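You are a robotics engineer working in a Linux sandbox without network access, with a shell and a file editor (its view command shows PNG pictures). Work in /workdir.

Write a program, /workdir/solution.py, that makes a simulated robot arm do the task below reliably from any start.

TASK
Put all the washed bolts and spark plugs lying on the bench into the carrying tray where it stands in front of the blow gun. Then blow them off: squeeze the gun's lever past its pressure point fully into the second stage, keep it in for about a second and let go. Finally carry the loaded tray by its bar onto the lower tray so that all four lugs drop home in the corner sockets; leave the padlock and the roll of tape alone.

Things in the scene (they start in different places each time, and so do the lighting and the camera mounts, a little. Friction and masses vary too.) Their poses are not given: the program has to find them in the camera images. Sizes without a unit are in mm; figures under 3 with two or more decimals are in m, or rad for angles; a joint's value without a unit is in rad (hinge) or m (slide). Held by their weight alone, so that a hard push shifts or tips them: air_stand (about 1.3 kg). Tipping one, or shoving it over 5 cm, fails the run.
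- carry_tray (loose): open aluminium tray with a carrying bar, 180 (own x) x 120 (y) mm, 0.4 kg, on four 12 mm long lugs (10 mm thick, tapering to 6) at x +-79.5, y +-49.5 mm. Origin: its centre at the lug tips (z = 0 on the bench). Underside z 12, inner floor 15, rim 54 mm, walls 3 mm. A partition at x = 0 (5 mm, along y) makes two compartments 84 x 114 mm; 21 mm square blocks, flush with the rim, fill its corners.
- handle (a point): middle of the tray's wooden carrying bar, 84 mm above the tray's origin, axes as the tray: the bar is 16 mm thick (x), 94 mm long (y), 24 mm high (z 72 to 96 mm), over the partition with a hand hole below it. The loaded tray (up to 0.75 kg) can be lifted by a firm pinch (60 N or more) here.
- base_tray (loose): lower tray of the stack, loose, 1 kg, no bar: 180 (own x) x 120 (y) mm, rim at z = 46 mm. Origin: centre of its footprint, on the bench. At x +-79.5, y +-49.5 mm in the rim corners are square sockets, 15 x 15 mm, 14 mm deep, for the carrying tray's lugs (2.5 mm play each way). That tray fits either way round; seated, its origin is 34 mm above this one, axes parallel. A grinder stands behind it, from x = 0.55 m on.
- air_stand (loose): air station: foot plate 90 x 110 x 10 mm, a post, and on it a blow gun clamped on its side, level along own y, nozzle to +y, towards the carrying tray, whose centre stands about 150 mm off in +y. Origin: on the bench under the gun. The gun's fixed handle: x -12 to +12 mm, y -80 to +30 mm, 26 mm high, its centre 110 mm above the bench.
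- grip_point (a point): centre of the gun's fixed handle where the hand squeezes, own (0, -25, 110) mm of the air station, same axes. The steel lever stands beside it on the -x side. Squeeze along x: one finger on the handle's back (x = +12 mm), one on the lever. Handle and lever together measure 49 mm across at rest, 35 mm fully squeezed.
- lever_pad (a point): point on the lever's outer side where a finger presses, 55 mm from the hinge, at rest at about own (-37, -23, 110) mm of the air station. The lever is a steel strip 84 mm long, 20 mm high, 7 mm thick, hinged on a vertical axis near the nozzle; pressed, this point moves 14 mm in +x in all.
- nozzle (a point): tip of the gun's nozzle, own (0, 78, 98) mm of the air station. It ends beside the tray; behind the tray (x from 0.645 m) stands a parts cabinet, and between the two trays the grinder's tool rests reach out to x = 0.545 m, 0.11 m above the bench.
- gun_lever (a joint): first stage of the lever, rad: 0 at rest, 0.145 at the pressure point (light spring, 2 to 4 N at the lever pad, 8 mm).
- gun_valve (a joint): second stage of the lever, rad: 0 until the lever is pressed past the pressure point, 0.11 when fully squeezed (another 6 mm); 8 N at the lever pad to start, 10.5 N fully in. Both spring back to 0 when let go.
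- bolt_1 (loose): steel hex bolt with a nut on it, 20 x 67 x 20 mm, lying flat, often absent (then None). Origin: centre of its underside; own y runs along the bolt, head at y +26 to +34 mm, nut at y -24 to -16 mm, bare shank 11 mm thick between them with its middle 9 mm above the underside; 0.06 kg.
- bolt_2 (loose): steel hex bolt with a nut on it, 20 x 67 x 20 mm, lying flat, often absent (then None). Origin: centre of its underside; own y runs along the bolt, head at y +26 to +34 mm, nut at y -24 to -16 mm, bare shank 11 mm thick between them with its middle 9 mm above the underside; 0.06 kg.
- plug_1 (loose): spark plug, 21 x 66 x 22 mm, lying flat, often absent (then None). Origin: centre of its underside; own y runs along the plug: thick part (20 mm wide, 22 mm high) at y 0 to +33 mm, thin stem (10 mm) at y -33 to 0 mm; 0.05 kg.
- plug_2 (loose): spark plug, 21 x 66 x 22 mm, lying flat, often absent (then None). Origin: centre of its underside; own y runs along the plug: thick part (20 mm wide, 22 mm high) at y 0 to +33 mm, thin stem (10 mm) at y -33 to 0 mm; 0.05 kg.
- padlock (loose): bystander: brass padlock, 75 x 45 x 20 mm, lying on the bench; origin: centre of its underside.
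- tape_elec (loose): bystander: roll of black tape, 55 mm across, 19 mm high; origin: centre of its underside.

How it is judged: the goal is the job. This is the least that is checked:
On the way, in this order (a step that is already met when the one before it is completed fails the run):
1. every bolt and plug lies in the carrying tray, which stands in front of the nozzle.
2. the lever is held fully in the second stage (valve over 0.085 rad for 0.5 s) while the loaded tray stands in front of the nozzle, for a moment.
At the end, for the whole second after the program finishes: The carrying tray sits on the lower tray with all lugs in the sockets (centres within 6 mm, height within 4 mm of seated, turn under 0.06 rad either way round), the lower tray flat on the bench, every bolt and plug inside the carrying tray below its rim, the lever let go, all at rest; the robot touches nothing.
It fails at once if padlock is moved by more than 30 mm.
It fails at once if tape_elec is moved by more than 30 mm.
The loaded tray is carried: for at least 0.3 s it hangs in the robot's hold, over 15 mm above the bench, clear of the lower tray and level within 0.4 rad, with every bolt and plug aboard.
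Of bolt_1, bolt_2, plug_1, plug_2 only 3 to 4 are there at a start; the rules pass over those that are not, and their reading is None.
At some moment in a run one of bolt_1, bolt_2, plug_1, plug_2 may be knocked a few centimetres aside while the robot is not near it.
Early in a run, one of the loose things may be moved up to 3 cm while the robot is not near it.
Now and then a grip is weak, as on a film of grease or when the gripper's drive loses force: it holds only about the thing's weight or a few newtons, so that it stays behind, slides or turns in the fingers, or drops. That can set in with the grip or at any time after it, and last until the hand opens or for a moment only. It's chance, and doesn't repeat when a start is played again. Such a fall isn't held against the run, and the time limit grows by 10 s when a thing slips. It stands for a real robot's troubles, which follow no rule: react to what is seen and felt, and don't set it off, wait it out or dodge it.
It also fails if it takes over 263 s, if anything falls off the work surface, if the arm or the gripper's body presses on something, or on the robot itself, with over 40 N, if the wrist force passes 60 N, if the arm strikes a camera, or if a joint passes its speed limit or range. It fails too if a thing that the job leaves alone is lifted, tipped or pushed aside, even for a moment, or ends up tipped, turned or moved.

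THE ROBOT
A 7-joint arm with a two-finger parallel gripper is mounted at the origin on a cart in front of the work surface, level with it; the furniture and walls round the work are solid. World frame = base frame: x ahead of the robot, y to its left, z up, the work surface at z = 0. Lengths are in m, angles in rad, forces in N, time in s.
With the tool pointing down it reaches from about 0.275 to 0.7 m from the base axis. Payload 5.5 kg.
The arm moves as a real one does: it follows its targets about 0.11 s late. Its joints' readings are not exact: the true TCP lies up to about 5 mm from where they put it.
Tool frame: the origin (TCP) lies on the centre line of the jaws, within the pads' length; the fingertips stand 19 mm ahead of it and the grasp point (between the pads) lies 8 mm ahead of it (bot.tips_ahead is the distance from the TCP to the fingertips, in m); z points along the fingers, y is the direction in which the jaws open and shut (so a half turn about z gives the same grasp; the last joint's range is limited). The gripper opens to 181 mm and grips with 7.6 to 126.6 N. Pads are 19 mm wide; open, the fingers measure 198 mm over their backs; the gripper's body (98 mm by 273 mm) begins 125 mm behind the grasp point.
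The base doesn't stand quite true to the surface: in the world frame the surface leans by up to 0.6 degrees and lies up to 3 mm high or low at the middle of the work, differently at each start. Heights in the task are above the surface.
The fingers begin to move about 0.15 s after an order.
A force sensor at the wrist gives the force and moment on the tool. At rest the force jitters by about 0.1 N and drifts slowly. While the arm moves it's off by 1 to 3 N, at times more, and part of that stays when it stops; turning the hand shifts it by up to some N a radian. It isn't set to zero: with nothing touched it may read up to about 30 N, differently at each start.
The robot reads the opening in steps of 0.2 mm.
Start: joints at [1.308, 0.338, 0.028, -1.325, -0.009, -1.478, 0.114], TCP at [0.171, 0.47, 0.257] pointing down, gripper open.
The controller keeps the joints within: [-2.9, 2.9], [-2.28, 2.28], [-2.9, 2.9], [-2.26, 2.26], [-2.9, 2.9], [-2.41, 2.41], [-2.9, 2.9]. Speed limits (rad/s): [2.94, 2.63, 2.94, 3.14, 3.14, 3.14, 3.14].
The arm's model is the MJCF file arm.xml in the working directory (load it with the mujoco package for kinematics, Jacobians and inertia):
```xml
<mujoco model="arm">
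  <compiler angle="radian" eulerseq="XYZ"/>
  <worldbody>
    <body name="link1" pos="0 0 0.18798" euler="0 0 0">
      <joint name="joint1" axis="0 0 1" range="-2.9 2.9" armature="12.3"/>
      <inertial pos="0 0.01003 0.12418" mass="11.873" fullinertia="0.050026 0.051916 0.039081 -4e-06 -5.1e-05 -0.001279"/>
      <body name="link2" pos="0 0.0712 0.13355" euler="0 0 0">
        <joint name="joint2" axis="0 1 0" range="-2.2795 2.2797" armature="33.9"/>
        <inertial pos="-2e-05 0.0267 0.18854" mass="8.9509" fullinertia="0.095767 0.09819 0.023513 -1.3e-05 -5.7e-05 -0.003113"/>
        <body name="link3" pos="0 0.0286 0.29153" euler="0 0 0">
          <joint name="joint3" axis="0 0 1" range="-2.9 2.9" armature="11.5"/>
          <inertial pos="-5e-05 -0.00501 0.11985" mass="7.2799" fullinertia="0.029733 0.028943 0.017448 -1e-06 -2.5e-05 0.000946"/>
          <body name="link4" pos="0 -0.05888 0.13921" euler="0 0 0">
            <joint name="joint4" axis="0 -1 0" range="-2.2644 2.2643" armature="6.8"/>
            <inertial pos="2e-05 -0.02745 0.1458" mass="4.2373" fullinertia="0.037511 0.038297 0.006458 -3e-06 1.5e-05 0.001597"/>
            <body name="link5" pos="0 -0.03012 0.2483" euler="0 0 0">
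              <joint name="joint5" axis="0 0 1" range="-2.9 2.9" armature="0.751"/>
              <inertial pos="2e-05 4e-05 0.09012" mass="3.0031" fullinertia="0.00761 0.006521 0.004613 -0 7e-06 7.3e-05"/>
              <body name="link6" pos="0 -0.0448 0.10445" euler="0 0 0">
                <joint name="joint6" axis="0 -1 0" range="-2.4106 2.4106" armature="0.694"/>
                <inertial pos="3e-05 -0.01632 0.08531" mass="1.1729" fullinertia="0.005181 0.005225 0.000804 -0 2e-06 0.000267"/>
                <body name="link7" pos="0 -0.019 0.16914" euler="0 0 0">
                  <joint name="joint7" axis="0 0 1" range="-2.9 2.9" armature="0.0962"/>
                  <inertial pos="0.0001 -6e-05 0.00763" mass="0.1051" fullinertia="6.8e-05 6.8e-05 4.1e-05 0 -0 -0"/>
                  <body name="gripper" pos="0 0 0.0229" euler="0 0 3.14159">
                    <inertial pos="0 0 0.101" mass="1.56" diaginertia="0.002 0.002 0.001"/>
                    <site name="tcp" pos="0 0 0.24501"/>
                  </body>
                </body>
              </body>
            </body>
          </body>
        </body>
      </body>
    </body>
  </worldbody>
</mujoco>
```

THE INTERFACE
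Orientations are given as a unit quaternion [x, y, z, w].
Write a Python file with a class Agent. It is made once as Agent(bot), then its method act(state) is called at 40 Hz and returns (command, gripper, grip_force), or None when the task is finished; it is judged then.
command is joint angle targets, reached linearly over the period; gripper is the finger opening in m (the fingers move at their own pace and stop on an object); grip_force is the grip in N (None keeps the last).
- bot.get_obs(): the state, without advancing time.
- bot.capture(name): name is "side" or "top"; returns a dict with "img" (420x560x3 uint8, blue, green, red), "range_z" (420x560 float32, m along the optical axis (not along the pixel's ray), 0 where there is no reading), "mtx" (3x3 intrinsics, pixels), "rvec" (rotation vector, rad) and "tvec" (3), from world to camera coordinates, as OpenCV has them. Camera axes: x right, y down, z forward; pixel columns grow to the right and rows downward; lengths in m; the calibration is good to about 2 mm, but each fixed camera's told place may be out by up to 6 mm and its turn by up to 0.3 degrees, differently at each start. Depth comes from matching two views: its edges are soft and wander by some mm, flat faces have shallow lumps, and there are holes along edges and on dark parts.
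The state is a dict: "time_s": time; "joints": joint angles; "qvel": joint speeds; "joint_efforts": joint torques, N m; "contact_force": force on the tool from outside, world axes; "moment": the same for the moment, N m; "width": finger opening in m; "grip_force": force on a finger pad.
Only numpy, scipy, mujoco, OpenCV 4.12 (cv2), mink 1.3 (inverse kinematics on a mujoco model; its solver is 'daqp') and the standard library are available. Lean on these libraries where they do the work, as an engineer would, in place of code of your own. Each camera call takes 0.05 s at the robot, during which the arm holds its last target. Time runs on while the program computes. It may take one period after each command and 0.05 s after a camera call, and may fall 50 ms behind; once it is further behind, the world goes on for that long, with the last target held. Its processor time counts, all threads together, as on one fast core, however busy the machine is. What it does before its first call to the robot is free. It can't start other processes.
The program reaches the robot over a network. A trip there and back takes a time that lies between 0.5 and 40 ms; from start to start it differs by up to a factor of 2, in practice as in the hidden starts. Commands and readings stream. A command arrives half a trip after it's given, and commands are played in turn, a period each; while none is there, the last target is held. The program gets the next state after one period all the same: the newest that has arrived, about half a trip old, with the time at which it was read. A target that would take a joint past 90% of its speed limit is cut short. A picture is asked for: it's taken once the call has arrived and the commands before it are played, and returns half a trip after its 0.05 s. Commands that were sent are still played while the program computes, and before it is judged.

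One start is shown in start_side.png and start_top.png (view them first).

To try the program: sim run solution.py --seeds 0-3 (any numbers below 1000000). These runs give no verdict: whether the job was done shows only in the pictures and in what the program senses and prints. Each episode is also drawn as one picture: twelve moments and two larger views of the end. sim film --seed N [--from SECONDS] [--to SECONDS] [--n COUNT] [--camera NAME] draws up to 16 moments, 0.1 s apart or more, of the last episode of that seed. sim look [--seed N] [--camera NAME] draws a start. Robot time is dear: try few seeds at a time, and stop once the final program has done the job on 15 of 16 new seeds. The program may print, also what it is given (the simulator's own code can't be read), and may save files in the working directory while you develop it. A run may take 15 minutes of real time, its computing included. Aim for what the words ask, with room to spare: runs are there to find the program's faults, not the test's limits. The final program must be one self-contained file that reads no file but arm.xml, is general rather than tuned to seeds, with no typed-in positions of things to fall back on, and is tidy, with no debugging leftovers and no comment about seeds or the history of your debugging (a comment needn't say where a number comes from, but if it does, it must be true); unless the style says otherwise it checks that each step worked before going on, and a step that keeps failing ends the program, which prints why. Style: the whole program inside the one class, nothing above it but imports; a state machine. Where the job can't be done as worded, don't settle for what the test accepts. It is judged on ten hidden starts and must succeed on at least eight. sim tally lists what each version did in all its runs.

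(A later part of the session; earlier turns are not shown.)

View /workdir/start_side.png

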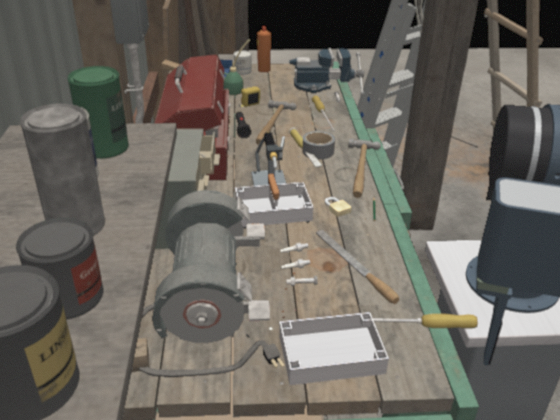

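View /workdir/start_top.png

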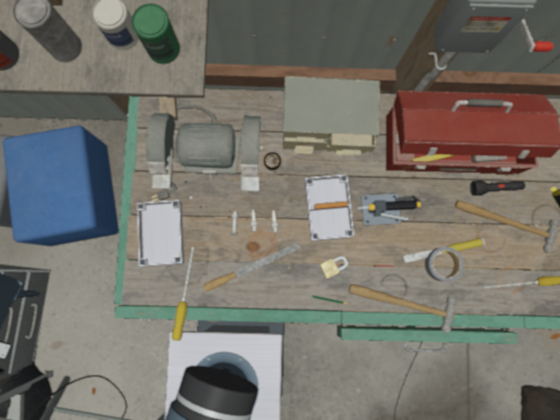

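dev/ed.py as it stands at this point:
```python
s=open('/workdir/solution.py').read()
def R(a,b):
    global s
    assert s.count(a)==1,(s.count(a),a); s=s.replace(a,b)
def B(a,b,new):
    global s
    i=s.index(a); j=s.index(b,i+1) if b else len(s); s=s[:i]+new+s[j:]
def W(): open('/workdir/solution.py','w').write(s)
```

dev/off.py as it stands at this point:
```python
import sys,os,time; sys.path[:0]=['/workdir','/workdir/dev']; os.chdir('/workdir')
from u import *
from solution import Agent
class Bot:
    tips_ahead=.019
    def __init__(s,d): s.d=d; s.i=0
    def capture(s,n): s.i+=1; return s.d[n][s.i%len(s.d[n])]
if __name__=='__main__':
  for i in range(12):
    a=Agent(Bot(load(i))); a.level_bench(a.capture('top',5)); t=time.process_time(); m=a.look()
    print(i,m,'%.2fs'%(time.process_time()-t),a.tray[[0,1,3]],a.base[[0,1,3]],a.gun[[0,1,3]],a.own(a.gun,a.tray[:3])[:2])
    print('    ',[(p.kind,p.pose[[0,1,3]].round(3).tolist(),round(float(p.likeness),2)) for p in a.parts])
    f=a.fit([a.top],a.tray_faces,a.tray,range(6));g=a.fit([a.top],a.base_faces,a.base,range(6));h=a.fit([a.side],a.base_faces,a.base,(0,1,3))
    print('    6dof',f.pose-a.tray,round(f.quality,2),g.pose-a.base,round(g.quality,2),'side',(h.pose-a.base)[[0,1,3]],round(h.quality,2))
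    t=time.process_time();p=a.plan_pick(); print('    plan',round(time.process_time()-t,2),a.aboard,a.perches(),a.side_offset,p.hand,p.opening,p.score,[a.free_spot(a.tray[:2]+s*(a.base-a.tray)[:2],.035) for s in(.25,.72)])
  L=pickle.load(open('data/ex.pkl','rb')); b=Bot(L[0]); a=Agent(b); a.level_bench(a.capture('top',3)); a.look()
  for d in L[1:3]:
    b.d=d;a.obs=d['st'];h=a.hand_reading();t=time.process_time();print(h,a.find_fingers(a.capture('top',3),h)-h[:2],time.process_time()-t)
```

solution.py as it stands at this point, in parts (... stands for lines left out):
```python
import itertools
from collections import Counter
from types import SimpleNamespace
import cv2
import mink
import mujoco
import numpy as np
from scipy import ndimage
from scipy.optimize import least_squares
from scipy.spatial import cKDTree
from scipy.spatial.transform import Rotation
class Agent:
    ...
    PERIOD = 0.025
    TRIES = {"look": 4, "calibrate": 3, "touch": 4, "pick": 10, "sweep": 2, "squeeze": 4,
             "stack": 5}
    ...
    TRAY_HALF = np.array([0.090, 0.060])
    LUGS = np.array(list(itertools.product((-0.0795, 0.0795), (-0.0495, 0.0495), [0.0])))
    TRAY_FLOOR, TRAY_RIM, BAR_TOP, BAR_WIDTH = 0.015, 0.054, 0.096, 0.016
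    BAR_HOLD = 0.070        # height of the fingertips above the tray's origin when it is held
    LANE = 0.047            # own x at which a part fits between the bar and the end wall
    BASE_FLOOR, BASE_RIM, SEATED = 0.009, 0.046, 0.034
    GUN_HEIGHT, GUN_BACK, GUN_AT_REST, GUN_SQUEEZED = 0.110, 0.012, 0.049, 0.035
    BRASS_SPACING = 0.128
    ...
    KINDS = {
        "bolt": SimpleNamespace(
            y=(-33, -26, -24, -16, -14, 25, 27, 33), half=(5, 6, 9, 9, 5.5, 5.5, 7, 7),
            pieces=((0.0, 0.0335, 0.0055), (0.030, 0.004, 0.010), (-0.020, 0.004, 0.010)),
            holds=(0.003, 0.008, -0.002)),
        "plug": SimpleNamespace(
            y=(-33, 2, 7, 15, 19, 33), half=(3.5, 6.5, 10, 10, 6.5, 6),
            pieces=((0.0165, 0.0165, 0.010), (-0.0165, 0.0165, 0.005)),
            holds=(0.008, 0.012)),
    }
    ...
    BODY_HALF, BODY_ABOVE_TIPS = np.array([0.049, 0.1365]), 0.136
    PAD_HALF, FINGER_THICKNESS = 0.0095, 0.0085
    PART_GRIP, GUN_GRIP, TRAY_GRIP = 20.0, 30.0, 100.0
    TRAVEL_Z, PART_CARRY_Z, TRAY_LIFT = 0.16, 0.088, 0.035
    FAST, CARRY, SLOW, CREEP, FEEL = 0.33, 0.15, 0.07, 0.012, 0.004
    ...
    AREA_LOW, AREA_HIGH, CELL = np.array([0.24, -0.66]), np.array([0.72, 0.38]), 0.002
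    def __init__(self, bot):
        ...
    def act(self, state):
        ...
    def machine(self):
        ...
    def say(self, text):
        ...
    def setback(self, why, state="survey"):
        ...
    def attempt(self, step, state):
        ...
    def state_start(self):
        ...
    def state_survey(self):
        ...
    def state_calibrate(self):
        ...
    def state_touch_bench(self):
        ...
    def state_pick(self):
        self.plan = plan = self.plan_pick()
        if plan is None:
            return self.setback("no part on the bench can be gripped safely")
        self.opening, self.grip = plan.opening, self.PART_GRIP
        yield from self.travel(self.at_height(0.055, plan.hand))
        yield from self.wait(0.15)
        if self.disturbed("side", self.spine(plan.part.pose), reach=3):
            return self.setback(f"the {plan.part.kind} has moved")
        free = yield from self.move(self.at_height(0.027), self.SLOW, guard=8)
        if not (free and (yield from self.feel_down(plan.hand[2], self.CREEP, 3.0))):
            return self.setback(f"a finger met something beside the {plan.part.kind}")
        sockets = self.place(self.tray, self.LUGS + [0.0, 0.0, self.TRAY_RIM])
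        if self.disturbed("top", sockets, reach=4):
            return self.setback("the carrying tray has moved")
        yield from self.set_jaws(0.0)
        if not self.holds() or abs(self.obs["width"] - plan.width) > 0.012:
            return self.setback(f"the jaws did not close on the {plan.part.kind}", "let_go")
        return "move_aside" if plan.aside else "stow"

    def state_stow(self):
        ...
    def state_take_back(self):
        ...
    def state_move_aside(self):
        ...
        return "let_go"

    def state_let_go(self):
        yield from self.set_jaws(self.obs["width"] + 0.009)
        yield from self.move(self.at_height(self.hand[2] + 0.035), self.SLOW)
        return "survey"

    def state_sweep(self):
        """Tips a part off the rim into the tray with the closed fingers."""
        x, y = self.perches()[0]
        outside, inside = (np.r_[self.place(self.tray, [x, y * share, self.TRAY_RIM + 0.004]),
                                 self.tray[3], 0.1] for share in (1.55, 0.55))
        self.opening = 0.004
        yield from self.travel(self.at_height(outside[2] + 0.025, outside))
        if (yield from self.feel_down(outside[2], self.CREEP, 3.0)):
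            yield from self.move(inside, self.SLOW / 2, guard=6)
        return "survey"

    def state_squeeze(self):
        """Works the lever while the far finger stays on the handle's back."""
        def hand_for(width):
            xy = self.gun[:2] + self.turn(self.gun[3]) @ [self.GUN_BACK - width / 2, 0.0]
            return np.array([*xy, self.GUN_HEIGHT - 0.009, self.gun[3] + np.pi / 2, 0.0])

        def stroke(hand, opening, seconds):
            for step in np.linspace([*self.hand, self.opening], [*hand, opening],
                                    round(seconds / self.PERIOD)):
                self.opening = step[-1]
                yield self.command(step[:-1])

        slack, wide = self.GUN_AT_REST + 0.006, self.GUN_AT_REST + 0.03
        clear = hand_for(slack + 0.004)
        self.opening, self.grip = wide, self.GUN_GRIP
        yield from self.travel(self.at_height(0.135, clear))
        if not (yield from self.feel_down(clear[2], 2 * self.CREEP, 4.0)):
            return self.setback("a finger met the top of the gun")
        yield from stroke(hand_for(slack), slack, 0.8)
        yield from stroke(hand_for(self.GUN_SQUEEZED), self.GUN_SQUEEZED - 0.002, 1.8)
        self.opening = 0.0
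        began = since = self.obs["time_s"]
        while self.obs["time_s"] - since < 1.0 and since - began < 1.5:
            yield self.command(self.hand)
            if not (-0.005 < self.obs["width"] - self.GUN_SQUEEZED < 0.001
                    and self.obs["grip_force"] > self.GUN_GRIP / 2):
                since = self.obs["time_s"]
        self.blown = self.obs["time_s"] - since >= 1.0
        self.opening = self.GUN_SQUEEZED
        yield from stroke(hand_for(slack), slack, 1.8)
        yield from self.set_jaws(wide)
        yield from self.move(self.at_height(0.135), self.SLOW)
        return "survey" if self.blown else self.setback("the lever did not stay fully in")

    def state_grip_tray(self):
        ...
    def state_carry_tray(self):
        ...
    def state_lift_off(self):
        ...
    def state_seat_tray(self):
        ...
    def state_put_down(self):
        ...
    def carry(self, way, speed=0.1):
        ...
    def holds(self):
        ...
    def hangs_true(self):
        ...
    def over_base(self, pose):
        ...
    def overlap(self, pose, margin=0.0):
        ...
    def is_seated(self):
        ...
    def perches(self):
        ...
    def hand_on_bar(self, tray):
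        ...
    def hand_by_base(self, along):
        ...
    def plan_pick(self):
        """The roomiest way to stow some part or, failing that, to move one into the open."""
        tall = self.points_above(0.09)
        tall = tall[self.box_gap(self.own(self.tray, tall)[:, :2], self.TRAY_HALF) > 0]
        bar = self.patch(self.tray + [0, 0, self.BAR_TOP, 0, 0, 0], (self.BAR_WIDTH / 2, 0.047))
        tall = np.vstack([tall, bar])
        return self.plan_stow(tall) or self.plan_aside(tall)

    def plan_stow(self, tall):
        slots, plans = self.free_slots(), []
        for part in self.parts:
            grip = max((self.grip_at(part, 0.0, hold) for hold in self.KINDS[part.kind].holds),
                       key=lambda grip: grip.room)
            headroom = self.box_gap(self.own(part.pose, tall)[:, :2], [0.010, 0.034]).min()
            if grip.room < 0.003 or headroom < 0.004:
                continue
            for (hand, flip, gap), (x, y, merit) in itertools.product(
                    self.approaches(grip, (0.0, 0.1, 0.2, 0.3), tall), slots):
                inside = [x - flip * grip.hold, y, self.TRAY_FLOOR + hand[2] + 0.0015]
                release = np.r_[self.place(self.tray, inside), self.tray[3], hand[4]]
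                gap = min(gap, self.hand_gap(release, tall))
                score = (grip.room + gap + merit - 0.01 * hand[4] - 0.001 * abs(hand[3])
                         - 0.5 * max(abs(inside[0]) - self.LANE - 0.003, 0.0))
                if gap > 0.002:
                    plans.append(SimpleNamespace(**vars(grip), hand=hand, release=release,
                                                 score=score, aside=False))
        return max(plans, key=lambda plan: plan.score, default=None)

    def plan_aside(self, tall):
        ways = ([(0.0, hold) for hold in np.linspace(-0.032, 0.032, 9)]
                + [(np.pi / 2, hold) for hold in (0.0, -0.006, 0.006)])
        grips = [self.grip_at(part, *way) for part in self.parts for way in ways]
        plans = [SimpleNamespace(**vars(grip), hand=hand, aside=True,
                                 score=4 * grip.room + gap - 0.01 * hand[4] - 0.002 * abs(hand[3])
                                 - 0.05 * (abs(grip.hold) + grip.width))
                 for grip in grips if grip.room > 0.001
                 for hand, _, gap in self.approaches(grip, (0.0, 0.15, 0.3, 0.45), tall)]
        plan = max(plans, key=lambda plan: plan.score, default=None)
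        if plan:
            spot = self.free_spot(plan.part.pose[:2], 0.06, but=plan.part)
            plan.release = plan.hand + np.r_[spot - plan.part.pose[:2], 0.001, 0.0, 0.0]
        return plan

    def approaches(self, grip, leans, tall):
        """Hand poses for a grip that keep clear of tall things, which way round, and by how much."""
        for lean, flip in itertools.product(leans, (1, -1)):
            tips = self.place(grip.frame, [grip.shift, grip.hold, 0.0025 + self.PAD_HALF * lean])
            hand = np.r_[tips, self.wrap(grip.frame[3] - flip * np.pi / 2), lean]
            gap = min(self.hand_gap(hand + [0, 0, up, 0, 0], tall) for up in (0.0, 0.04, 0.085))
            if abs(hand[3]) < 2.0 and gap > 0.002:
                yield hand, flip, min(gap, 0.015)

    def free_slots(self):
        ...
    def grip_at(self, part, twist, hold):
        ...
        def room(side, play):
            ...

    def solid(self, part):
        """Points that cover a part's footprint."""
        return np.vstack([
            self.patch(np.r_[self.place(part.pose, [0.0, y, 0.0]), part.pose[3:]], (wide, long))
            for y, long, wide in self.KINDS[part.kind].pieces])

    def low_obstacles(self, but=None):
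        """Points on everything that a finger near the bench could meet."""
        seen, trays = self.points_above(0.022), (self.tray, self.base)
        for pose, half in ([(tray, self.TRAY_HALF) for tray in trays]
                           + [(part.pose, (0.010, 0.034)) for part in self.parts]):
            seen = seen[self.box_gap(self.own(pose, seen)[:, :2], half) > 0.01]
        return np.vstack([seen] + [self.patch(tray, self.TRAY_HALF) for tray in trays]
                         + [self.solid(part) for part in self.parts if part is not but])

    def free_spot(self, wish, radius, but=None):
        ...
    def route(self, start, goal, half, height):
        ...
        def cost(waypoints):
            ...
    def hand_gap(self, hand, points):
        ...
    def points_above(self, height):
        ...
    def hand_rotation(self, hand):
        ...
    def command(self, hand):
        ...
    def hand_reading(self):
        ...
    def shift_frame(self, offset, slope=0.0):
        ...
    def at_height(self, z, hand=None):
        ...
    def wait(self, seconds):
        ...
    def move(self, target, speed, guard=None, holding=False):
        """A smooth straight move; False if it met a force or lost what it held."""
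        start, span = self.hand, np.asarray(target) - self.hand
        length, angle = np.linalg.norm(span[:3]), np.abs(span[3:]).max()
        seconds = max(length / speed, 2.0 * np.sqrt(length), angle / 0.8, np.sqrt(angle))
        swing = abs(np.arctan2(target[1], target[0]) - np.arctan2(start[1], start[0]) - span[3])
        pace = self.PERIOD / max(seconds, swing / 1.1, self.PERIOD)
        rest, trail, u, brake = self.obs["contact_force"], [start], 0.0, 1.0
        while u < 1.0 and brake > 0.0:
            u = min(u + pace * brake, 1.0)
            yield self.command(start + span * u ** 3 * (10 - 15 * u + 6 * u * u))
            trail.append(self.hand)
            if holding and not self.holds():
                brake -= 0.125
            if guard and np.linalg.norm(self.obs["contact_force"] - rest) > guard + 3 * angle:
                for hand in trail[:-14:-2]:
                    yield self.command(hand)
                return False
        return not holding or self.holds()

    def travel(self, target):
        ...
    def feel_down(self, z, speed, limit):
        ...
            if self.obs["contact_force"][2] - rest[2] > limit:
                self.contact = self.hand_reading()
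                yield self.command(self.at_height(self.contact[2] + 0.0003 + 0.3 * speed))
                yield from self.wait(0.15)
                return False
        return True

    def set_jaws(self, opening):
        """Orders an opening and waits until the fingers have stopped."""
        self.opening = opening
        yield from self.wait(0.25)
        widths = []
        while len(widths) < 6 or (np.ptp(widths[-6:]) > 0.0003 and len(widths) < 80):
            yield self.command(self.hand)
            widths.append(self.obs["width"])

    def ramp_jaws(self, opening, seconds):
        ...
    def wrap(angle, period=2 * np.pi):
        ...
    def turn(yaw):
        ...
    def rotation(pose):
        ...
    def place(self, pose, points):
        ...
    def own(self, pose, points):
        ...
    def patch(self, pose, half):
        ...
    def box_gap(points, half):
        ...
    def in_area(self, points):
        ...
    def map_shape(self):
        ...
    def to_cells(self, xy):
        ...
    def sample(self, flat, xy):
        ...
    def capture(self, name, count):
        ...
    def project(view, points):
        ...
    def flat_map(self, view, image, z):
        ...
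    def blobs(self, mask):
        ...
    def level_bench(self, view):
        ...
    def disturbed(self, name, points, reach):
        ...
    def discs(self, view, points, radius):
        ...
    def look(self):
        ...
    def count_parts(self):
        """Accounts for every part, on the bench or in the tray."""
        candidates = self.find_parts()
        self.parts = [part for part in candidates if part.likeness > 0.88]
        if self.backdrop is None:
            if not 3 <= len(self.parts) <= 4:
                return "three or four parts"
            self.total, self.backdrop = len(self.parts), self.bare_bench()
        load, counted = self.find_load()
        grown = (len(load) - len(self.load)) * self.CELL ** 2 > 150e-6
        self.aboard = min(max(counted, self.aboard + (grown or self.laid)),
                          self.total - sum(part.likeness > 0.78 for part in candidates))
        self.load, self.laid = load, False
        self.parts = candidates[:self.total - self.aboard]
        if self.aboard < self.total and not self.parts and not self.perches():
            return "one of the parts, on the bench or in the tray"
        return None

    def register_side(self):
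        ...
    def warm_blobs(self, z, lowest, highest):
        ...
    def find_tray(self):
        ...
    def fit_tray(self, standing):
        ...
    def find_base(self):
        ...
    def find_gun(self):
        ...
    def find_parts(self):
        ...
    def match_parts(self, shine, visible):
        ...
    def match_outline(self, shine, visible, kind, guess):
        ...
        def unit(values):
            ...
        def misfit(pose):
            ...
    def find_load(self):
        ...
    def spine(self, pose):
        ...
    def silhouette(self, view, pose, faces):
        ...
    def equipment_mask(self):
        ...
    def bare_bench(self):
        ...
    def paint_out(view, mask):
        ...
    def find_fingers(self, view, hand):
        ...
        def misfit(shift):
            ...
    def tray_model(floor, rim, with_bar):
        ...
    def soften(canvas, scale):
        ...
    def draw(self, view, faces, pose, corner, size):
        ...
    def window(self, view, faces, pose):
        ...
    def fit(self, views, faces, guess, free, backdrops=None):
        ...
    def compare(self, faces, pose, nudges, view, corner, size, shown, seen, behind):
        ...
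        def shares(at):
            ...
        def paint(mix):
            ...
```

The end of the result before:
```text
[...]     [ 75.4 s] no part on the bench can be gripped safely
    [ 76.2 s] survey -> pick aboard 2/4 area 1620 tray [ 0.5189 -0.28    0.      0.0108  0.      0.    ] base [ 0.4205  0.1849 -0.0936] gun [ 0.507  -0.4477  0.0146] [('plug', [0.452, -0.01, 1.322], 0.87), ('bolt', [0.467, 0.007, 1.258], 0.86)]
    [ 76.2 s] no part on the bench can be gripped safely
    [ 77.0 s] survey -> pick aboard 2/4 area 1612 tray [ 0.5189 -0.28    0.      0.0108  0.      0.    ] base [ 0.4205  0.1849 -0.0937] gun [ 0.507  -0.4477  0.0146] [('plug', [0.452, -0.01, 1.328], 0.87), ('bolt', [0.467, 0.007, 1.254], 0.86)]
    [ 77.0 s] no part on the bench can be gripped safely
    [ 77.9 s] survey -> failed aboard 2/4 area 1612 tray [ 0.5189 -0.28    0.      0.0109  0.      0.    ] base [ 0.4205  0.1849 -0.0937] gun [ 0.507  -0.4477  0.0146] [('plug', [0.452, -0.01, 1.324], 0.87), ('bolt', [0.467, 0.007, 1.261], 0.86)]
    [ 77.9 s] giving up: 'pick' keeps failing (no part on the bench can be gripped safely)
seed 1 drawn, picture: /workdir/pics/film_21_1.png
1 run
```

```bash
cd /workdir; python - <<'E'
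import numpy as np
np.set_printoptions(precision=1,linewidth=220,suppress=True)
G=np.load('data/r45420/log.npy')
for t0,t1,k in((31.2,32.6,2),(42.2,43.1,2),(67.3,68.6,2)):
  g=G[(G[:,0]>t0)&(G[:,0]<t1)]; print(np.c_[g[:,0],g[:,3]*1e3,g[:,6:9]*1e3,g[:,11:14]-g[0,11:14],g[:,14]*1e3,g[:,15],(g[:,[21,23,25]]-g[0,[28,30,32]])*1e3,(g[:,[28,30,32]]-g[0,[28,30,32]])*1e3][::k])
E
```

```text
[[  31.2    3.3  478.8   55.     4.2    0.     0.     0.    36.9    0.    -1.3    0.8   -2.2    0.     0.     0. ]
 [  31.3    3.1  478.8   55.     3.8    0.3   -0.    -0.1   36.9    0.    -0.7    0.5   -1.3    0.4   -0.3    0.7]
 [  31.3    2.8  478.8   55.     3.5    0.1    0.    -0.1   36.9    0.    -0.3    0.2   -0.5    0.8   -0.5    1.3]
 [  31.4    2.6  478.8   55.     3.2    0.1    0.1    0.2   36.9    0.     0.2   -0.1    0.2    1.1   -0.7    1.9]
 [  31.4    2.5  478.8   55.     2.9    0.2   -0.2    0.1   36.9    0.     0.5   -0.3    0.9    1.3   -0.8    2.1]
 [  31.5    2.5  478.9   55.     2.7    0.    -0.1   -0.2   36.9    0.     0.9   -0.6    1.5    1.3   -0.8    2.1]
 [  31.5    2.5  478.8   55.     2.5    0.1   -0.1    0.    36.9    0.     1.2   -0.7    1.8    1.3   -0.8    2.1]
 [  31.6    2.5  478.8   55.     2.4    0.1   -0.3   -0.2   36.9    0.     1.4   -0.8    2.     1.3   -0.8    2.1]
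 [  31.7    2.5  478.8   55.     2.4    0.1   -0.1   -0.2   36.9    0.     1.3   -0.8    2.     1.3   -0.8    2.1]
 [  31.7    2.5  478.8   55.     2.4   -0.    -0.3   -0.1   36.9    0.     1.3   -0.8    2.     1.3   -0.8    2.1]
 [  31.8    2.5  478.8   55.     2.4    0.1   -0.2   -0.1   36.2    0.     1.4   -0.8    2.1    1.3   -0.8    2.1]
 [  31.8    2.5  478.8   55.     2.4    0.    -0.3   -0.1   29.6    0.     1.3   -0.8    2.1    1.3   -0.8    2.1]
 [  31.9    2.5  478.8   55.     2.4   -0.    -0.2   -0.1   20.2    0.     1.3   -0.8    2.1    1.3   -0.8    2.1]
 [  31.9    2.5  478.8   55.     2.4    0.5   -2.3    0.6   10.3   24.1    1.3   -0.8    2.1    1.3   -0.8    2.1]
 [  32.     2.5  478.8   55.     2.4    0.    -0.1   -0.1   10.3   20.     1.3   -0.8    2.1    1.3   -0.8    2.1]
 [  32.     2.5  478.8   55.     2.4    0.1   -0.2   -0.3   10.3   20.     1.3   -0.8    2.1    1.3   -0.8    2.1]
 [  32.1    3.   478.8   55.     2.4   -0.    -0.1   -0.2   10.3   20.     1.3   -0.8    2.1    0.6   -0.3    0.9]
 [  32.1    5.8  478.8   55.     2.4    0.2   -0.3   -0.2   10.8    4.4    1.3   -0.8    2.1   -3.7    2.3   -6. ]
 [  32.2   11.9  478.8   55.     2.4    0.    -0.1   -0.2   10.8    2.3    1.3   -0.8    2.1  -13.     8.4  -21.4]
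 [  32.2   21.6  478.6   55.     2.5    2.2    0.    -1.1   10.8    2.1    1.3   -0.8    1.4  -27.1   18.4  -45.5]
 [  32.3   33.8  474.7   54.2    3.6   -0.4   -0.5   -3.1   10.8    2.1   -0.9   -0.7   -8.8  -44.4   31.9  -76.3]
 [  32.3   47.3  470.2   53.3    8.1   -1.9    0.2   -3.4   10.8    1.5   -8.2    2.8  -29.2  -62.6   48.  -110.6]
 [  32.4   59.8  468.9   53.1   17.1   -0.5    1.1   -3.4    4.6    0.   -21.2   12.4  -54.9  -78.6   63.9 -142.6]
 [  32.4   68.1  469.8   53.4   29.5   -0.8    1.1   -3.4    1.5    0.   -38.4   26.7  -85.1  -88.8   75.1 -163.9]
 [  32.5   72.8  471.8   53.9   43.3   -1.     0.4   -0.2    0.6    0.   -57.3   43.  -115.8  -94.4   81.6 -175.9]
 [  32.5   74.7  474.3   54.5   55.8    1.    -0.6    1.6    0.5    0.   -74.3   57.6 -141.2  -96.5   84.1 -180.7]
 [  32.6   74.7  476.2   55.    65.     0.9   -0.5    1.7    0.5    0.   -86.7   68.2 -158.8  -96.5   84.1 -180.7]]
[[  42.2    2.5  473.    52.3    2.4    0.     0.     0.    36.9    0.     0.1   -0.     0.     0.     0.     0. ]
 [  42.3    2.5  473.    52.3    2.4   -0.    -0.1    0.1   33.4    0.     0.1   -0.     0.     0.     0.    -0. ]
 [  42.3    2.5  473.    52.3    2.4    0.1   -0.2   -0.    25.1    0.     0.1   -0.     0.     0.     0.    -0. ]
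 [  42.4    2.5  473.    52.3    2.4    0.    -0.1   -0.    15.     0.     0.1   -0.    -0.     0.     0.    -0. ]
 [  42.4    2.5  473.    52.3    2.4   -0.2   -0.    -0.    10.3   20.     0.1   -0.    -0.     0.     0.    -0. ]
 [  42.5    2.5  473.    52.3    2.4   -0.    -0.     0.    10.3   20.     0.1   -0.     0.     0.    -0.     0. ]
 [  42.5    2.6  473.    52.3    2.4    0.1    0.    -0.    10.3   20.     0.1   -0.     0.    -0.1    0.1   -0.2]
 [  42.6    4.   473.    52.3    2.4   -0.2   -0.1    0.    10.3   20.     0.1   -0.     0.    -2.3    1.4   -3.7]
 [  42.6    8.4  473.    52.3    2.4   -0.2   -0.1    0.    10.3   20.     0.1   -0.     0.    -9.1    5.7  -14.8]
 [  42.7   16.4  473.    52.3    2.4   -0.1    0.1   -0.    10.3   20.     0.1   -0.     0.   -21.1   13.7  -34.8]
 [  42.7   27.4  471.4   52.     2.8    2.1    0.7   -1.1   10.3   20.    -0.6   -0.    -4.2  -37.2   25.6  -62.8]
 [  42.8   40.5  466.3   51.     5.3   -1.1   -0.1   -3.    10.3   20.    -5.2    1.1  -20.4  -55.5   40.6  -96.2]
 [  42.8   54.1  463.3   50.4   12.1   -0.4    0.5   -3.8   10.3   20.   -15.6    7.6  -43.8  -73.7   57.5 -131.2]
 [  42.9   66.7  463.3   50.5   22.9   -1.3   -0.4   -3.8   10.3   20.   -31.1   19.8  -72.2  -89.6   74.1 -163.7]
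 [  42.9   76.9  464.7   50.9   36.4   -0.1   -0.5   -2.1   10.3   20.   -49.8   35.7 -104.1 -101.8   88.4 -190.2]
 [  43.    83.8  466.5   51.4   50.6    0.1   -1.1   -1.    10.3   20.   -69.2   52.8 -136.2 -109.8   98.4 -208.1]
 [  43.    87.2  468.3   51.9   63.6    0.5   -1.7    0.1   10.3   20.   -86.5   68.9 -165.  -113.6  103.4 -217. ]
 [  43.1   88.   469.9   52.3   74.1   -0.1   -1.2    1.2   10.3   20.  -100.    82.1 -187.4 -114.5  104.6 -219.1]]
[[  67.3   19.   467.8 -301.8   18.9    0.     0.     0.    23.4    0.     0.1   -0.    -0.     0.     0.     0. ]
 [  67.4   19.   467.8 -301.8   18.9    0.1   -0.1   -0.1   27.1    0.     0.1   -0.    -0.    -0.    -0.     0. ]
 [  67.4   19.   467.8 -301.8   18.9    0.    -0.1    0.1   28.3    0.     0.1   -0.    -0.    -0.    -0.    -0. ]
 [  67.5   19.   467.8 -301.8   18.9    0.1    0.    -0.1   28.7    0.     0.1   -0.     0.    -0.    -0.     0. ]
 [  67.5   19.   467.8 -301.8   18.9    0.2   -0.    -0.1   28.9    0.     0.1   -0.     0.    -0.    -0.     0. ]
 [  67.6   19.   467.8 -301.8   18.9    0.2    0.    -0.1   28.9    0.     0.1   -0.     0.    -0.    -0.     0. ]
 [  67.6   19.3  467.8 -301.8   18.9    0.1   -0.    -0.1   28.9    0.     0.1   -0.     0.    -0.4    0.3   -0.7]
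 [  67.7   21.   467.8 -301.8   18.9    0.2   -0.1    0.    28.9    0.     0.1   -0.     0.    -2.4    2.2   -4.6]
 [  67.7   24.7  467.8 -301.8   18.9    0.1    0.    -0.    28.9    0.     0.1   -0.    -0.    -6.8    6.1  -12.9]
 [  67.8   30.1  467.8 -301.8   18.9    0.1    0.1   -0.1   28.9    0.     0.1   -0.     0.   -13.1   12.2  -25.3]
 [  67.8   36.5  466.5 -301.1   19.     1.8   -0.8   -1.    28.9    0.    -0.1   -0.    -3.2  -20.4   19.5  -39.9]
 [  67.9   42.9  463.1 -299.3   20.4    0.8   -0.1   -2.9   28.9    0.4   -2.1    0.7  -14.1  -27.5   27.2  -54.7]
 [  67.9   48.3  461.4 -298.4   24.8   -0.     0.2   -1.2   28.9    0.2   -7.2    5.7  -28.4  -33.3   33.9  -67.2]
 [  68.    52.   462.4 -299.    31.9   -2.    -0.4   -0.6   28.9    0.   -15.    14.4  -43.   -37.2   38.6  -75.8]
 [  68.    53.7  464.7 -300.2   40.     0.2    1.1    0.2   28.9    0.   -24.1   24.3  -56.3  -39.1   40.8  -79.9]
 [  68.1   54.   466.9 -301.4   47.3    1.4   -0.1    2.2   28.9    0.   -32.5   32.5  -66.9  -39.4   41.2  -80.6]
 [  68.1   54.4  468.4 -302.1   52.4    1.7   -0.9    2.2   28.9    0.   -38.6   37.7  -73.9  -39.8   41.7  -81.6]
 [  68.2   57.   468.9 -302.4   54.9    1.1   -0.3    1.6   28.9    0.   -41.7   39.9  -77.4  -42.5   45.1  -87.6]
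 [  68.2   62.9  468.4 -302.2   55.4    1.    -0.3    0.2   28.9    0.   -42.4   40.5  -79.8  -48.5   53.  -101.5]
 [  68.3   72.3  467.2 -301.5   55.9    0.5   -0.    -1.4   28.9    0.   -42.4   41.8  -84.6  -57.7   66.1 -123.8]
 [  68.3   84.7  465.8 -300.7   58.     0.4    0.    -3.6   28.9    0.   -43.6   46.4  -95.   -69.2   84.4 -153.6]
 [  68.4   99.2  464.7 -300.2   63.5    0.2    1.    -3.3   28.9    0.   -48.1   55.8 -112.5  -81.6  107.  -188.7]
 [  68.4  114.4  464.4 -300.1   72.9    1.6    1.2   -4.4   28.9    0.   -56.3   70.3 -136.9  -93.5  132.5 -226. ]
 [  68.5  128.9  464.7 -300.2   85.6    1.     1.2   -3.1   28.9    0.   -67.6   89.7 -167.4 -103.7  158.4 -262.1]
 [  68.5  141.4  465.3 -300.6  100.6    1.2    1.5   -0.3   28.9    0.   -80.5  113.  -201.7 -111.6  182.1 -293.7]
 [  68.6  150.9  466.3 -301.1  116.3   -1.     0.     1.2   28.9    0.   -93.4  138.5 -236.9 -117.   200.9 -317.8]]
```

```bash
cd /workdir; cat > dev/lag.py <<'E'
import numpy as np,sys
from scipy.optimize import minimize_scalar
from scipy.spatial import cKDTree
for tag in sys.argv[1:]:
  G=np.load(f'data/{tag}/log.npy');t=G[:,0];ok=np.convolve(np.r_[np.diff(t),0]>.06,np.ones(21),'same')==0
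  for j in(0,1,3,4,5,6):
    f=lambda L:np.std((np.interp(t-L,t,G[:,27+j])-G[:,20+j])[ok]); r=minimize_scalar(f,bounds=(0,.3),method='bounded')
    v=np.gradient(G[:,20+j])/.025; print(f' j{j+1} lag {r.x:.3f} res {r.fun*1e3:.1f} reg {np.sum(((G[:,27+j]-G[:,20+j])*v)[ok])/np.sum(v[ok]**2):.3f}',end=';')
  P=G[:,1:4];e=[]
  for i in range(14,len(G)):
    if G[i,8]<.1 and t[i]>25:
        a,b=P[i-14:i],P[i-13:i+1];d=b-a;u=np.clip(((G[i,6:9]-a)*d).sum(1)/((d*d).sum(1)+1e-12),0,1);e.append(np.linalg.norm(a+u[:,None]*d-G[i,6:9],axis=1).min())
  print('\npath error mm',np.percentile(e,[50,90,99,100]).round(4)*1e3)
E
python dev/lag.py r45420
```

```text
 j1 lag 0.139 res 1.2 reg 0.137; j2 lag 0.150 res 2.7 reg 0.138; j4 lag 0.144 res 2.8 reg 0.140; j5 lag 0.145 res 1.7 reg 0.144; j6 lag 0.139 res 2.5 reg 0.138; j7 lag 0.137 res 1.8 reg 0.136;
path error mm [ 0.7  3.1  9.1 10.3]
```

```bash
cd /workdir; python - <<'E'
import numpy as np
from scipy.ndimage import gaussian_filter1d as gf
np.set_printoptions(precision=4,linewidth=220,suppress=True)
G=np.load('data/r45420/log.npy');t=G[:,0];ok=np.convolve(np.r_[np.diff(t),0]>.06,np.ones(31),'same')==0
for j in(0,1,3,5,6):
    c=np.interp(t-.14,t,G[:,27+j]);v=np.gradient(c)/.025;a=gf(np.gradient(v)/.025,1);k=np.gradient(a)/.025
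    A=np.c_[v,a,k,np.tanh(v/.003)][ok];e=(G[:,20+j]-c)[ok];x=np.linalg.lstsq(A,e,rcond=None)[0];print(j+1,x*1e3,e.std()*1e3,(e-A@x).std()*1e3)
E
```

```text
1 [ 1.9092 -0.3779  0.0602 -0.7849] 1.3039556374374706 1.1517576118272352
2 [-2.8149 -1.2551  0.1923 -1.0734] 3.224143337120133 2.2326823546953256
4 [-1.6484  0.4677  0.0058 -1.2815] 3.0709810668033226 2.5760617628657356
6 [-2.0233  1.4647 -0.0948 -0.3452] 2.4377558075220147 1.6884779694899574
7 [ 4.3647  1.7938 -0.0436 -1.2164] 1.9567807870147398 1.1102337183642021
```

```bash
cd /workdir/dev; cat > p4.py <<'E'
from ed import *
R('''        seconds = max(length / speed, 2.0 * np.sqrt(length), angle''','''        # The arm strays from the line when it accelerates hard, so low moves start gently.
        gentleness = 4.5 if min(start[2], target[2]) < 0.1 else 2.2
        seconds = max(length / speed, gentleness * np.sqrt(min(length, 0.1)), angle''')
R("gentleness * np.sqrt(min(length, 0.1)), angle / 0.8, np.sqrt(angle))","gentleness * np.sqrt(min(length, 0.1)),\n                      angle / 0.8, np.sqrt(angle))")
R("self.at_height(self.hand[2] + 0.035), self.SLOW)","self.at_height(self.hand[2] + 0.038), self.SLOW / 2)")
B('        candidates = self.find_parts()','        load, counted','''        if self.backdrop is None:
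            # Parts that touch match less well; between the trays nothing else resembles one.
            self.parts = [part for part in self.find_parts() if part.likeness > (
                0.8 if self.tray[1] < part.pose[1] < self.base[1] else 0.91)]
            if not 3 <= len(self.parts) <= 4:
                return "three or four parts"
            self.total, self.backdrop = len(self.parts), self.bare_bench()
        candidates = self.find_parts()
        certain = sum(part.likeness > 0.78 for part in candidates)
        self.total = max(self.total, certain)
''')
R('''(grown or self.laid)),
                          self.total - sum(part.likeness > 0.78 for part in candidates))''','''(grown or self.laid)), self.total - certain)''')
R('''        if plan is None:
            return self.setback("no part on the bench can be gripped safely")''','''        if plan is None:
            return self.setback("no part on the bench can be gripped as it lies", "push")''')
B('    def state_sweep','    def state_squeeze','''    def state_push(self):
        """Slides a part along its length, away from whatever it lies against."""
        ends = self.plan_push()
        if ends is None:
            self.trouble += ", and none can be pushed free"
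            return "failed"
        yield from self.shove(*ends)
        return "survey"

    def state_sweep(self):
        """Tips a part off the rim into the tray."""
        x, y = self.perches()[0]
        yield from self.shove(*(
            np.r_[self.place(self.tray, [x, y * share, self.TRAY_RIM + 0.004]), self.tray[3], 0.1]
            for share in (1.55, 0.55)))
        return "survey"

''')
R('''    def set_jaws(self''','''    def shove(self, start, end):
        """Draws the closed fingers from one hand pose to another."""
        self.opening = 0.003
        yield from self.travel(self.at_height(start[2] + 0.03, start))
        if (yield from self.feel_down(start[2], self.CREEP, 3.0)):
            yield from self.move(end, self.SLOW / 2, guard=7)

    def set_jaws(self''')
B('        tall = self.points_above(0.09)\n        tall = tall[','    def plan_stow','''        tall = self.tall_obstacles()
        return self.plan_stow(tall) or self.plan_aside(tall)

''')
R('''    def low_obstacles''','''    def tall_obstacles(self):
        """Points on everything that the gripper's body or the fingers' shafts could meet."""
        seen = self.points_above(0.09)
        seen = seen[self.box_gap(self.own(self.tray, seen)[:, :2], self.TRAY_HALF) > 0]
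        bar = self.patch(self.tray + [0, 0, self.BAR_TOP, 0, 0, 0], (self.BAR_WIDTH / 2, 0.047))
        return np.vstack([seen, bar])

    def low_obstacles''')
R('''    def approaches(self, grip, leans, tall):
        """Hand poses for a grip that keep clear of tall things, which way round, and by how much."""
''','''    def plan_push(self):
        """First and last hand pose of the roomiest push on a part's end, or None."""
        tall, pushes = self.tall_obstacles(), []
        for part in self.parts:
            others = self.own(part.pose, self.low_obstacles(part))[:, :2]
            for end, side in itertools.product((1, -1), (0.0, 0.003, -0.003)):
                room = self.box_gap(others - [side, 0.055 * end], [0.008, self.PAD_HALF]).min()
                ahead = self.box_gap(others + [0.0, 0.075 * end], [0.008, 0.025]).min()
                beside = self.box_gap(others - [side, 0.0], [0.0, 0.034]).min()
                for hand, _, gap in self.approaches(part.pose, side, 0.055 * end, tall):
                    last = hand - np.r_[self.turn(part.pose[3]) @ [0.0, 0.072 * end], 0, 0, 0]
                    least = min(room, ahead, gap, self.hand_gap(last, tall))
                    if least > 0.002:
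                        score = least + min(beside, 0.015) - 0.01 * hand[4] - 0.2 * last[0]
                        pushes.append((score, hand, last))
        return max(pushes, key=lambda push: push[0])[1:] if pushes else None

    def approaches(self, frame, x, y, tall):
        """Hand poses at a frame's x, y that clear all tall things, which way round, and the gap."""
''')
R("itertools.product(leans, (1, -1))","itertools.product((0.0, 0.1, 0.2, 0.3, 0.45), (1, -1))")
R("self.place(grip.frame, [grip.shift, grip.hold, 0.0025 + self.PAD_HALF * lean])","self.place(frame, [x, y, 0.0025 + self.PAD_HALF * lean])")
R("self.wrap(grip.frame[3] - flip","self.wrap(frame[3] - flip")
R("self.approaches(grip, (0.0, 0.1, 0.2, 0.3), tall)","self.approaches(grip.frame, grip.shift, grip.hold, tall)")
R("self.approaches(grip, (0.0, 0.15, 0.3, 0.45), tall)","self.approaches(grip.frame, grip.shift, grip.hold, tall)")
W()
E
python p4.py; cd ..; export OMP_NUM_THREADS=1 OPENBLAS_NUM_THREADS=1
cat > dev/j.py <<'E'
# first-look margins, and planner coverage for random knocks (offline)
from off import *
from types import SimpleNamespace as NS
from collections import Counter
rng=np.random.default_rng(0); C=Counter()
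for i in range(12):
    a=Agent(Bot(load(i))); a.calibrated=True; a.level_bench(a.capture('top',5)); a.look(); P=a.parts; a.backdrop=None
    print(i,a.total,[(p.pose[:2].round(2).tolist(),round(float(p.likeness),2)) for p in a.find_parts()[a.total-1:]])
    for k in range(20):
        p=P[rng.integers(len(P))]; th=rng.uniform(0,6.28); q=NS(kind=p.kind,pose=p.pose+np.r_[rng.uniform(.03,.065)*np.array([np.cos(th),np.sin(th)]),0,rng.uniform(-1.2,1.2),0,0])
        a.parts=[q]
        if k>=15:
            q=NS(kind=p.kind,pose=p.pose+[0,0,0,rng.uniform(-.5,.5),0,0]); a.parts=[q,NS(kind='bolt',pose=np.r_[a.place(q.pose,[.019*rng.choice([-1,1]),rng.uniform(-.02,.02),0]),q.pose[3:]])]
        t=time.process_time(); pl=a.plan_pick(); r='aside' if pl and pl.aside else 'stow' if pl else 'push' if a.plan_push() else 'NONE'
        C[r,k>=15]+=1
        if r=='NONE' or (pl and pl.hand[4]>.35): print('    ',r,q.kind,q.pose[[0,1,3]],len(a.parts),pl and pl.hand,round(time.process_time()-t,1))
print(C)
E
python dev/j.py;  python dev/mk.py;  sim run dev/dbg.py --seeds 1-2 | cut -c1-300
```

```text
0 3 [([0.46, -0.02], 0.96), ([0.38, -0.54], 0.81), ([0.34, -0.31], 0.66)]
     stow plug [ 0.4452 -0.0305  2.9044] 1 [ 0.4434 -0.0383  0.0068  1.3336  0.45  ] 0.0
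     aside plug [ 0.4591 -0.0177  1.2052] 2 [ 0.457  -0.0233  0.0068  1.2052  0.45  ] 0.2
     aside plug [ 0.4935 -0.0739  1.7503] 2 [ 0.4927 -0.0995  0.0068  1.7503  0.45  ] 0.2
1 0 [([0.24, 0.13], 0.73)]
     stow plug [ 0.5255 -0.0813  0.8761] 1 [ 0.5144 -0.0759  0.0068 -0.6947  0.45  ] 0.0
     aside bolt [0.485  0.1159 0.9693] 1 [ 0.5114  0.0978  0.0068 -0.6015  0.45  ] 0.1
2 4 [([0.47, -0.01], 0.94), ([0.39, -0.54], 0.81), ([0.38, -0.3], 0.66)]
3 3 [([0.49, 0.04], 0.95), ([0.38, -0.55], 0.82), ([0.24, 0.12], 0.77)]
     stow bolt [ 0.4966 -0.0086  0.7807] 1 [ 0.4945 -0.0064  0.0068 -0.7901  0.45  ] 0.0
     aside plug [ 0.4542 -0.0156  1.3472] 2 [ 0.4529 -0.0215  0.0068  1.3472  0.45  ] 0.2
4 0 [([0.27, 0.12], 0.78)]
     NONE bolt [0.495  0.0957 0.3591] 1 None 0.2
     NONE bolt [ 0.3875  0.1656 -1.0183] 1 None 0.1
5 0 [([0.3, 0.12], 0.66)]
     NONE plug [ 0.6287 -0.239  -2.2226] 1 None 0.1
     NONE plug [ 0.6489 -0.2167 -2.3654] 1 None 0.2
     NONE plug [ 0.6674 -0.2486 -2.8498] 1 None 0.1
     NONE plug [ 0.6862 -0.2101 -2.9546] 2 None 0.2
     NONE plug [ 0.6862 -0.2101 -3.1442] 2 None 0.2
6 4 [([0.38, -0.55], 0.82), ([0.36, 0.11], 0.8), ([0.24, 0.12], 0.75)]
     NONE bolt [ 0.3829  0.1652 -0.7388] 1 None 0.1
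     NONE bolt [ 0.3779  0.1371 -1.8558] 1 None 0.1
7 4 [([0.36, 0.11], 0.83), ([0.38, -0.55], 0.81), ([0.24, 0.12], 0.75), ([0.3, 0.11], 0.65)]
     NONE bolt [ 0.4006  0.1322 -1.1274] 1 None 0.1
     NONE bolt [ 0.3614  0.1414 -1.0962] 1 None 0.1
     aside plug [ 0.4927 -0.0731  1.3603] 2 [ 0.4899 -0.0787  0.0068  1.3603  0.45  ] 0.2
8 3 [([0.46, -0.14], 0.95), ([0.38, -0.55], 0.82)]
     stow bolt [ 0.5113 -0.1323  0.9486] 1 [ 0.5089 -0.1306  0.0068 -0.6222  0.45  ] 0.0
9 0 [([0.28, 0.12], 0.78)]
     NONE plug [ 0.6919 -0.1498 -2.479 ] 1 None 0.1
     NONE bolt [ 0.402   0.1516 -1.7833] 1 None 0.1
     NONE bolt [ 0.4017  0.1626 -0.7049] 1 None 0.1
     stow bolt [ 0.4982 -0.0215  0.5186] 1 [ 0.4967 -0.0189  0.0068 -1.0522  0.45  ] 0.0
     NONE plug [ 0.7255 -0.2233 -3.6471] 1 None 0.1
     aside bolt [0.5443 0.0777 2.1815] 1 [0.5181 0.0594 0.0068 0.6107 0.45  ] 0.1
10 3 [([0.47, -0.07], 0.96), ([0.38, -0.54], 0.82), ([0.24, 0.13], 0.8)]
     NONE plug [0.5183 0.0538 2.407 ] 1 None 0.2
     aside plug [0.5322 0.0512 1.0109] 1 [ 0.5051  0.0682  0.0068 -0.5599  0.45  ] 0.2
     stow plug [ 0.4834 -0.0009  2.5769] 1 [ 0.4791 -0.0077  0.0068  1.0061  0.45  ] 0.0
     stow bolt [ 0.4771 -0.1079  0.608 ] 1 [ 0.4754 -0.1055  0.0068 -0.9628  0.45  ] 0.0
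     aside bolt [ 0.4695 -0.1295  1.9407] 2 [ 0.4477 -0.1112  0.0068 -1.2009  0.45  ] 0.2
     aside bolt [ 0.4695 -0.1295  2.0012] 2 [ 0.467  -0.1241  0.0068 -1.1404  0.45  ] 0.2
11 3 [([0.47, -0.02], 0.95), ([0.37, -0.54], 0.81)]
     stow plug [ 0.4535 -0.1265  0.5336] 1 [ 0.4494 -0.1197  0.0068 -1.0372  0.45  ] 0.0
     aside bolt [ 0.4708 -0.0177  1.8206] 2 [ 0.4693 -0.0119  0.0068 -1.321   0.45  ] 0.2
     aside plug [ 0.4775 -0.075   1.726 ] 2 [ 0.4696 -0.1016  0.0068  1.726   0.45  ] 0.2
Counter({('stow', False): 146, ('aside', True): 50, ('aside', False): 19, ('NONE', False): 14, ('push', True): 8, ('NONE', True): 2, ('push', False): 1})
seed 1: ran (9.9 s, 5.51 s of it while the program computed)
  peaks (forces smoothed over 0.04 s; joint_speed as a share of its limit): {'wrist_N': 1.18, 'joint_speed': 0.08}
  printed:
    TAG r45420
    [  2.2 s] cannot find three or four parts
    [  2.2 s] survey -> survey aboard 0/0 area 0 tray [ 0.5219 -0.2804  0.      0.0307  0.      0.    ] base [ 0.4205  0.1849 -0.0937] gun [ 0.507  -0.4477  0.0146] [('plug', [0.453, -0.125, 1.43], 0.97), ('plug', [0.477, -0.071, 1.45], 0.97), ('bolt', [0.482, 0.055, 1.618], 0.95), ('bolt', [0.469, 
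    [  3.8 s] cannot find three or four parts
    [  3.8 s] survey -> survey aboard 0/0 area 0 tray [ 0.5219 -0.2804  0.      0.0306  0.      0.    ] base [ 0.4205  0.1849 -0.0937] gun [ 0.507  -0.4478  0.014 ] [('plug', [0.453, -0.125, 1.431], 0.97), ('plug', [0.477, -0.071, 1.452], 0.97), ('bolt', [0.482, 0.055, 1.626], 0.96), ('bolt', [0.469
    [  5.2 s] cannot find three or four parts
    [  5.2 s] survey -> survey aboard 0/0 area 0 tray [ 0.5219 -0.2804  0.      0.0306  0.      0.    ] base [ 0.4205  0.1849 -0.0938] gun [ 0.507  -0.4478  0.014 ] [('plug', [0.453, -0.125, 1.43], 0.97), ('plug', [0.477, -0.071, 1.452], 0.97), ('bolt', [0.482, 0.055, 1.626], 0.96), ('bolt', [0.469,
    [  6.8 s] cannot find three or four parts
    [  6.8 s] survey -> survey aboard 0/0 area 0 tray [ 0.5219 -0.2804  0.      0.0305  0.      0.    ] base [ 0.4205  0.1849 -0.0937] gun [ 0.507  -0.4477  0.0146] [('plug', [0.453, -0.125, 1.43], 0.97), ('plug', [0.477, -0.071, 1.451], 0.97), ('bolt', [0.482, 0.055, 1.624], 0.96), ('bolt', [0.469,
    [  8.3 s] cannot find three or four parts
    [  8.3 s] survey -> failed aboard 0/0 area 0 tray [ 0.5219 -0.2804  0.      0.0306  0.      0.    ] base [ 0.4205  0.1849 -0.0937] gun [ 0.507  -0.4478  0.014 ] [('plug', [0.453, -0.125, 1.43], 0.97), ('plug', [0.477, -0.071, 1.451], 0.97), ('bolt', [0.482, 0.055, 1.623], 0.95), ('bolt', [0.469,
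    [  8.3 s] giving up: 'look' keeps failing (cannot find three or four parts)
seed 2: ran (184.69 s, 5.97 s of it while the program computed)
  peaks (forces smoothed over 0.04 s; joint_speed as a share of its limit): {'wrist_N': 19.01, 'joint_speed': 0.67}
  printed:
    TAG r30159
    [  2.4 s] survey -> calibrate aboard 0/4 area 0 tray [ 0.5407 -0.2984  0.     -0.1534  0.      0.    ] base [ 0.4168  0.1962 -0.106 ] gun [ 0.5143 -0.4703 -0.0744] [('bolt', [0.471, -0.131, 1.437], 0.97), ('plug', [0.497, -0.071, 1.656], 0.96), ('plug', [0.482, 0.052, 1.604], 0.96), ('bolt', [0.
    [ 30.0 s] touch_bench -> survey [-0.0027 -0.0006 -0.0049] -0.0040
    [ 33.7 s] survey -> pick aboard 0/4 area 0 tray [ 0.5407 -0.2984  0.     -0.1534  0.      0.    ] base [ 0.4167  0.1962 -0.106 ] gun [ 0.5143 -0.4703 -0.0744] [('bolt', [0.471, -0.131, 1.439], 0.97), ('plug', [0.497, -0.071, 1.658], 0.96), ('plug', [0.482, 0.052, 1.607], 0.96), ('bolt', [0.469, 
    [ 41.0 s] pick -> stow plug [0.4744 0.0521 0.0025 0.0357 0.    ] to [ 0.039 -0.02   0.019] sc 0.049 w 0.0199
    [ 57.0 s] survey -> pick aboard 1/4 area 260 tray [ 0.5404 -0.2983  0.     -0.1531  0.      0.    ] base [ 0.4168  0.1962 -0.1059] gun [ 0.5143 -0.4703 -0.0744] [('bolt', [0.471, -0.131, 1.437], 0.97), ('plug', [0.497, -0.071, 1.657], 0.96), ('bolt', [0.469, -0.012, 1.626], 0.95)]
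    [ 64.4 s] pick -> stow bolt [ 0.4661 -0.012   0.0025  0.0555  0.    ] to [-0.05  -0.02   0.019] sc 0.049 w 0.0103
    [ 65.1 s] the bolt slipped from the fingers
    [ 70.5 s] survey -> pick aboard 1/4 area 260 tray [ 0.5404 -0.2983  0.     -0.1531  0.      0.    ] base [ 0.4168  0.1962 -0.1059] gun [ 0.5143 -0.4703 -0.0744] [('bolt', [0.471, -0.131, 1.437], 0.97), ('plug', [0.497, -0.071, 1.657], 0.96), ('bolt', [0.462, -0.011, 1.635], 0.96)]
    [ 77.9 s] pick -> stow bolt [ 0.4593 -0.0114  0.0025  0.0638  0.    ] to [-0.05  -0.02   0.019] sc 0.049 w 0.0103
    [ 92.3 s] survey -> pick aboard 2/4 area 1044 tray [ 0.5404 -0.2983  0.     -0.1528  0.      0.    ] base [ 0.4167  0.1962 -0.106 ] gun [ 0.5143 -0.4703 -0.0744] [('bolt', [0.471, -0.131, 1.438], 0.97), ('plug', [0.497, -0.071, 1.656], 0.96)]
    [ 99.9 s] pick -> stow plug [ 0.4893 -0.0713  0.0025  0.0854  0.    ] to [ 0.039 -0.02   0.019] sc 0.049 w 0.0199
    [115.5 s] survey -> pick aboard 3/4 area 1588 tray [ 0.5404 -0.2984  0.     -0.1526  0.      0.    ] base [ 0.4168  0.1962 -0.1058] gun [ 0.5143 -0.4703 -0.0744] [('bolt', [0.471, -0.131, 1.438], 0.97)]
    [123.2 s] pick -> stow bolt [ 0.4676 -0.1304  0.0025 -0.1326  0.    ] to [-0.05   0.02   0.019] sc 0.046 w 0.0103
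    [137.1 s] survey -> squeeze aboard 4/4 area 2208 tray [ 0.5405 -0.2984  0.     -0.1531  0.      0.    ] base [ 0.4168  0.1962 -0.1059] gun [ 0.5143 -0.4703 -0.0744] []
    [153.5 s] survey -> grip_tray aboard 4/4 area 2208 tray [ 0.5405 -0.2984  0.     -0.153   0.      0.    ] base [ 0.4167  0.1962 -0.1059] gun [ 0.511  -0.4703 -0.0654] []
    [161.6 s]    held: at [ 0.5402 -0.2974  0.037 ] slip [ 0.0001 -0.0012 -0.002  -0.0073  0.0147] pitch 0.003 q 0.953
    [163.8 s]    held: at [ 0.4375 -0.1943  0.0375] slip [ 0.0008 -0.0008 -0.0025 -0.0034  0.0083] pitch 0.006 q 0.938
    [167.3 s]    held: at [0.3993 0.0444 0.0362] slip [ 0.0011  0.0026 -0.0013 -0.0005  0.0038] pitch 0.004 q 0.959
    [168.3 s]    held: at [0.3987 0.0438 0.0651] slip [ 0.0018  0.0024 -0.0009 -0.0053  0.0186] pitch 0.003 q 0.960
    [170.6 s]    held: at [0.4155 0.1907 0.0638] slip [ 0.001   0.0038  0.0002 -0.0079  0.0154] pitch 0.002 q 0.961
    [172.3 s]    held: at [0.4172 0.1974 0.0548] slip [ 0.0006  0.003  -0.0007 -0.008   0.0141] pitch -0.001 q 0.962
    [173.2 s]    held: at [0.4157 0.1963 0.0531] slip [ 0.0009  0.0032 -0.0007 -0.0072  0.0146] pitch -0.001 q 0.963
    [178.7 s] put_down -> let_go contact [ 0.4176  0.2001  0.1037  1.457  -0.0001]
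    [183.1 s] survey -> done aboard 4/4 area 3048 tray [ 0.4164  0.1961  0.0339 -0.1078  0.0015  0.0009] base [ 0.4167  0.1962 -0.1059] gun [ 0.5111 -0.4703 -0.0663] []
    [183.1 s] job done
seed 1 drawn, picture: /workdir/pics/film_23_1.png
seed 2 drawn, picture: /workdir/pics/film_23_2.png
2 run
```

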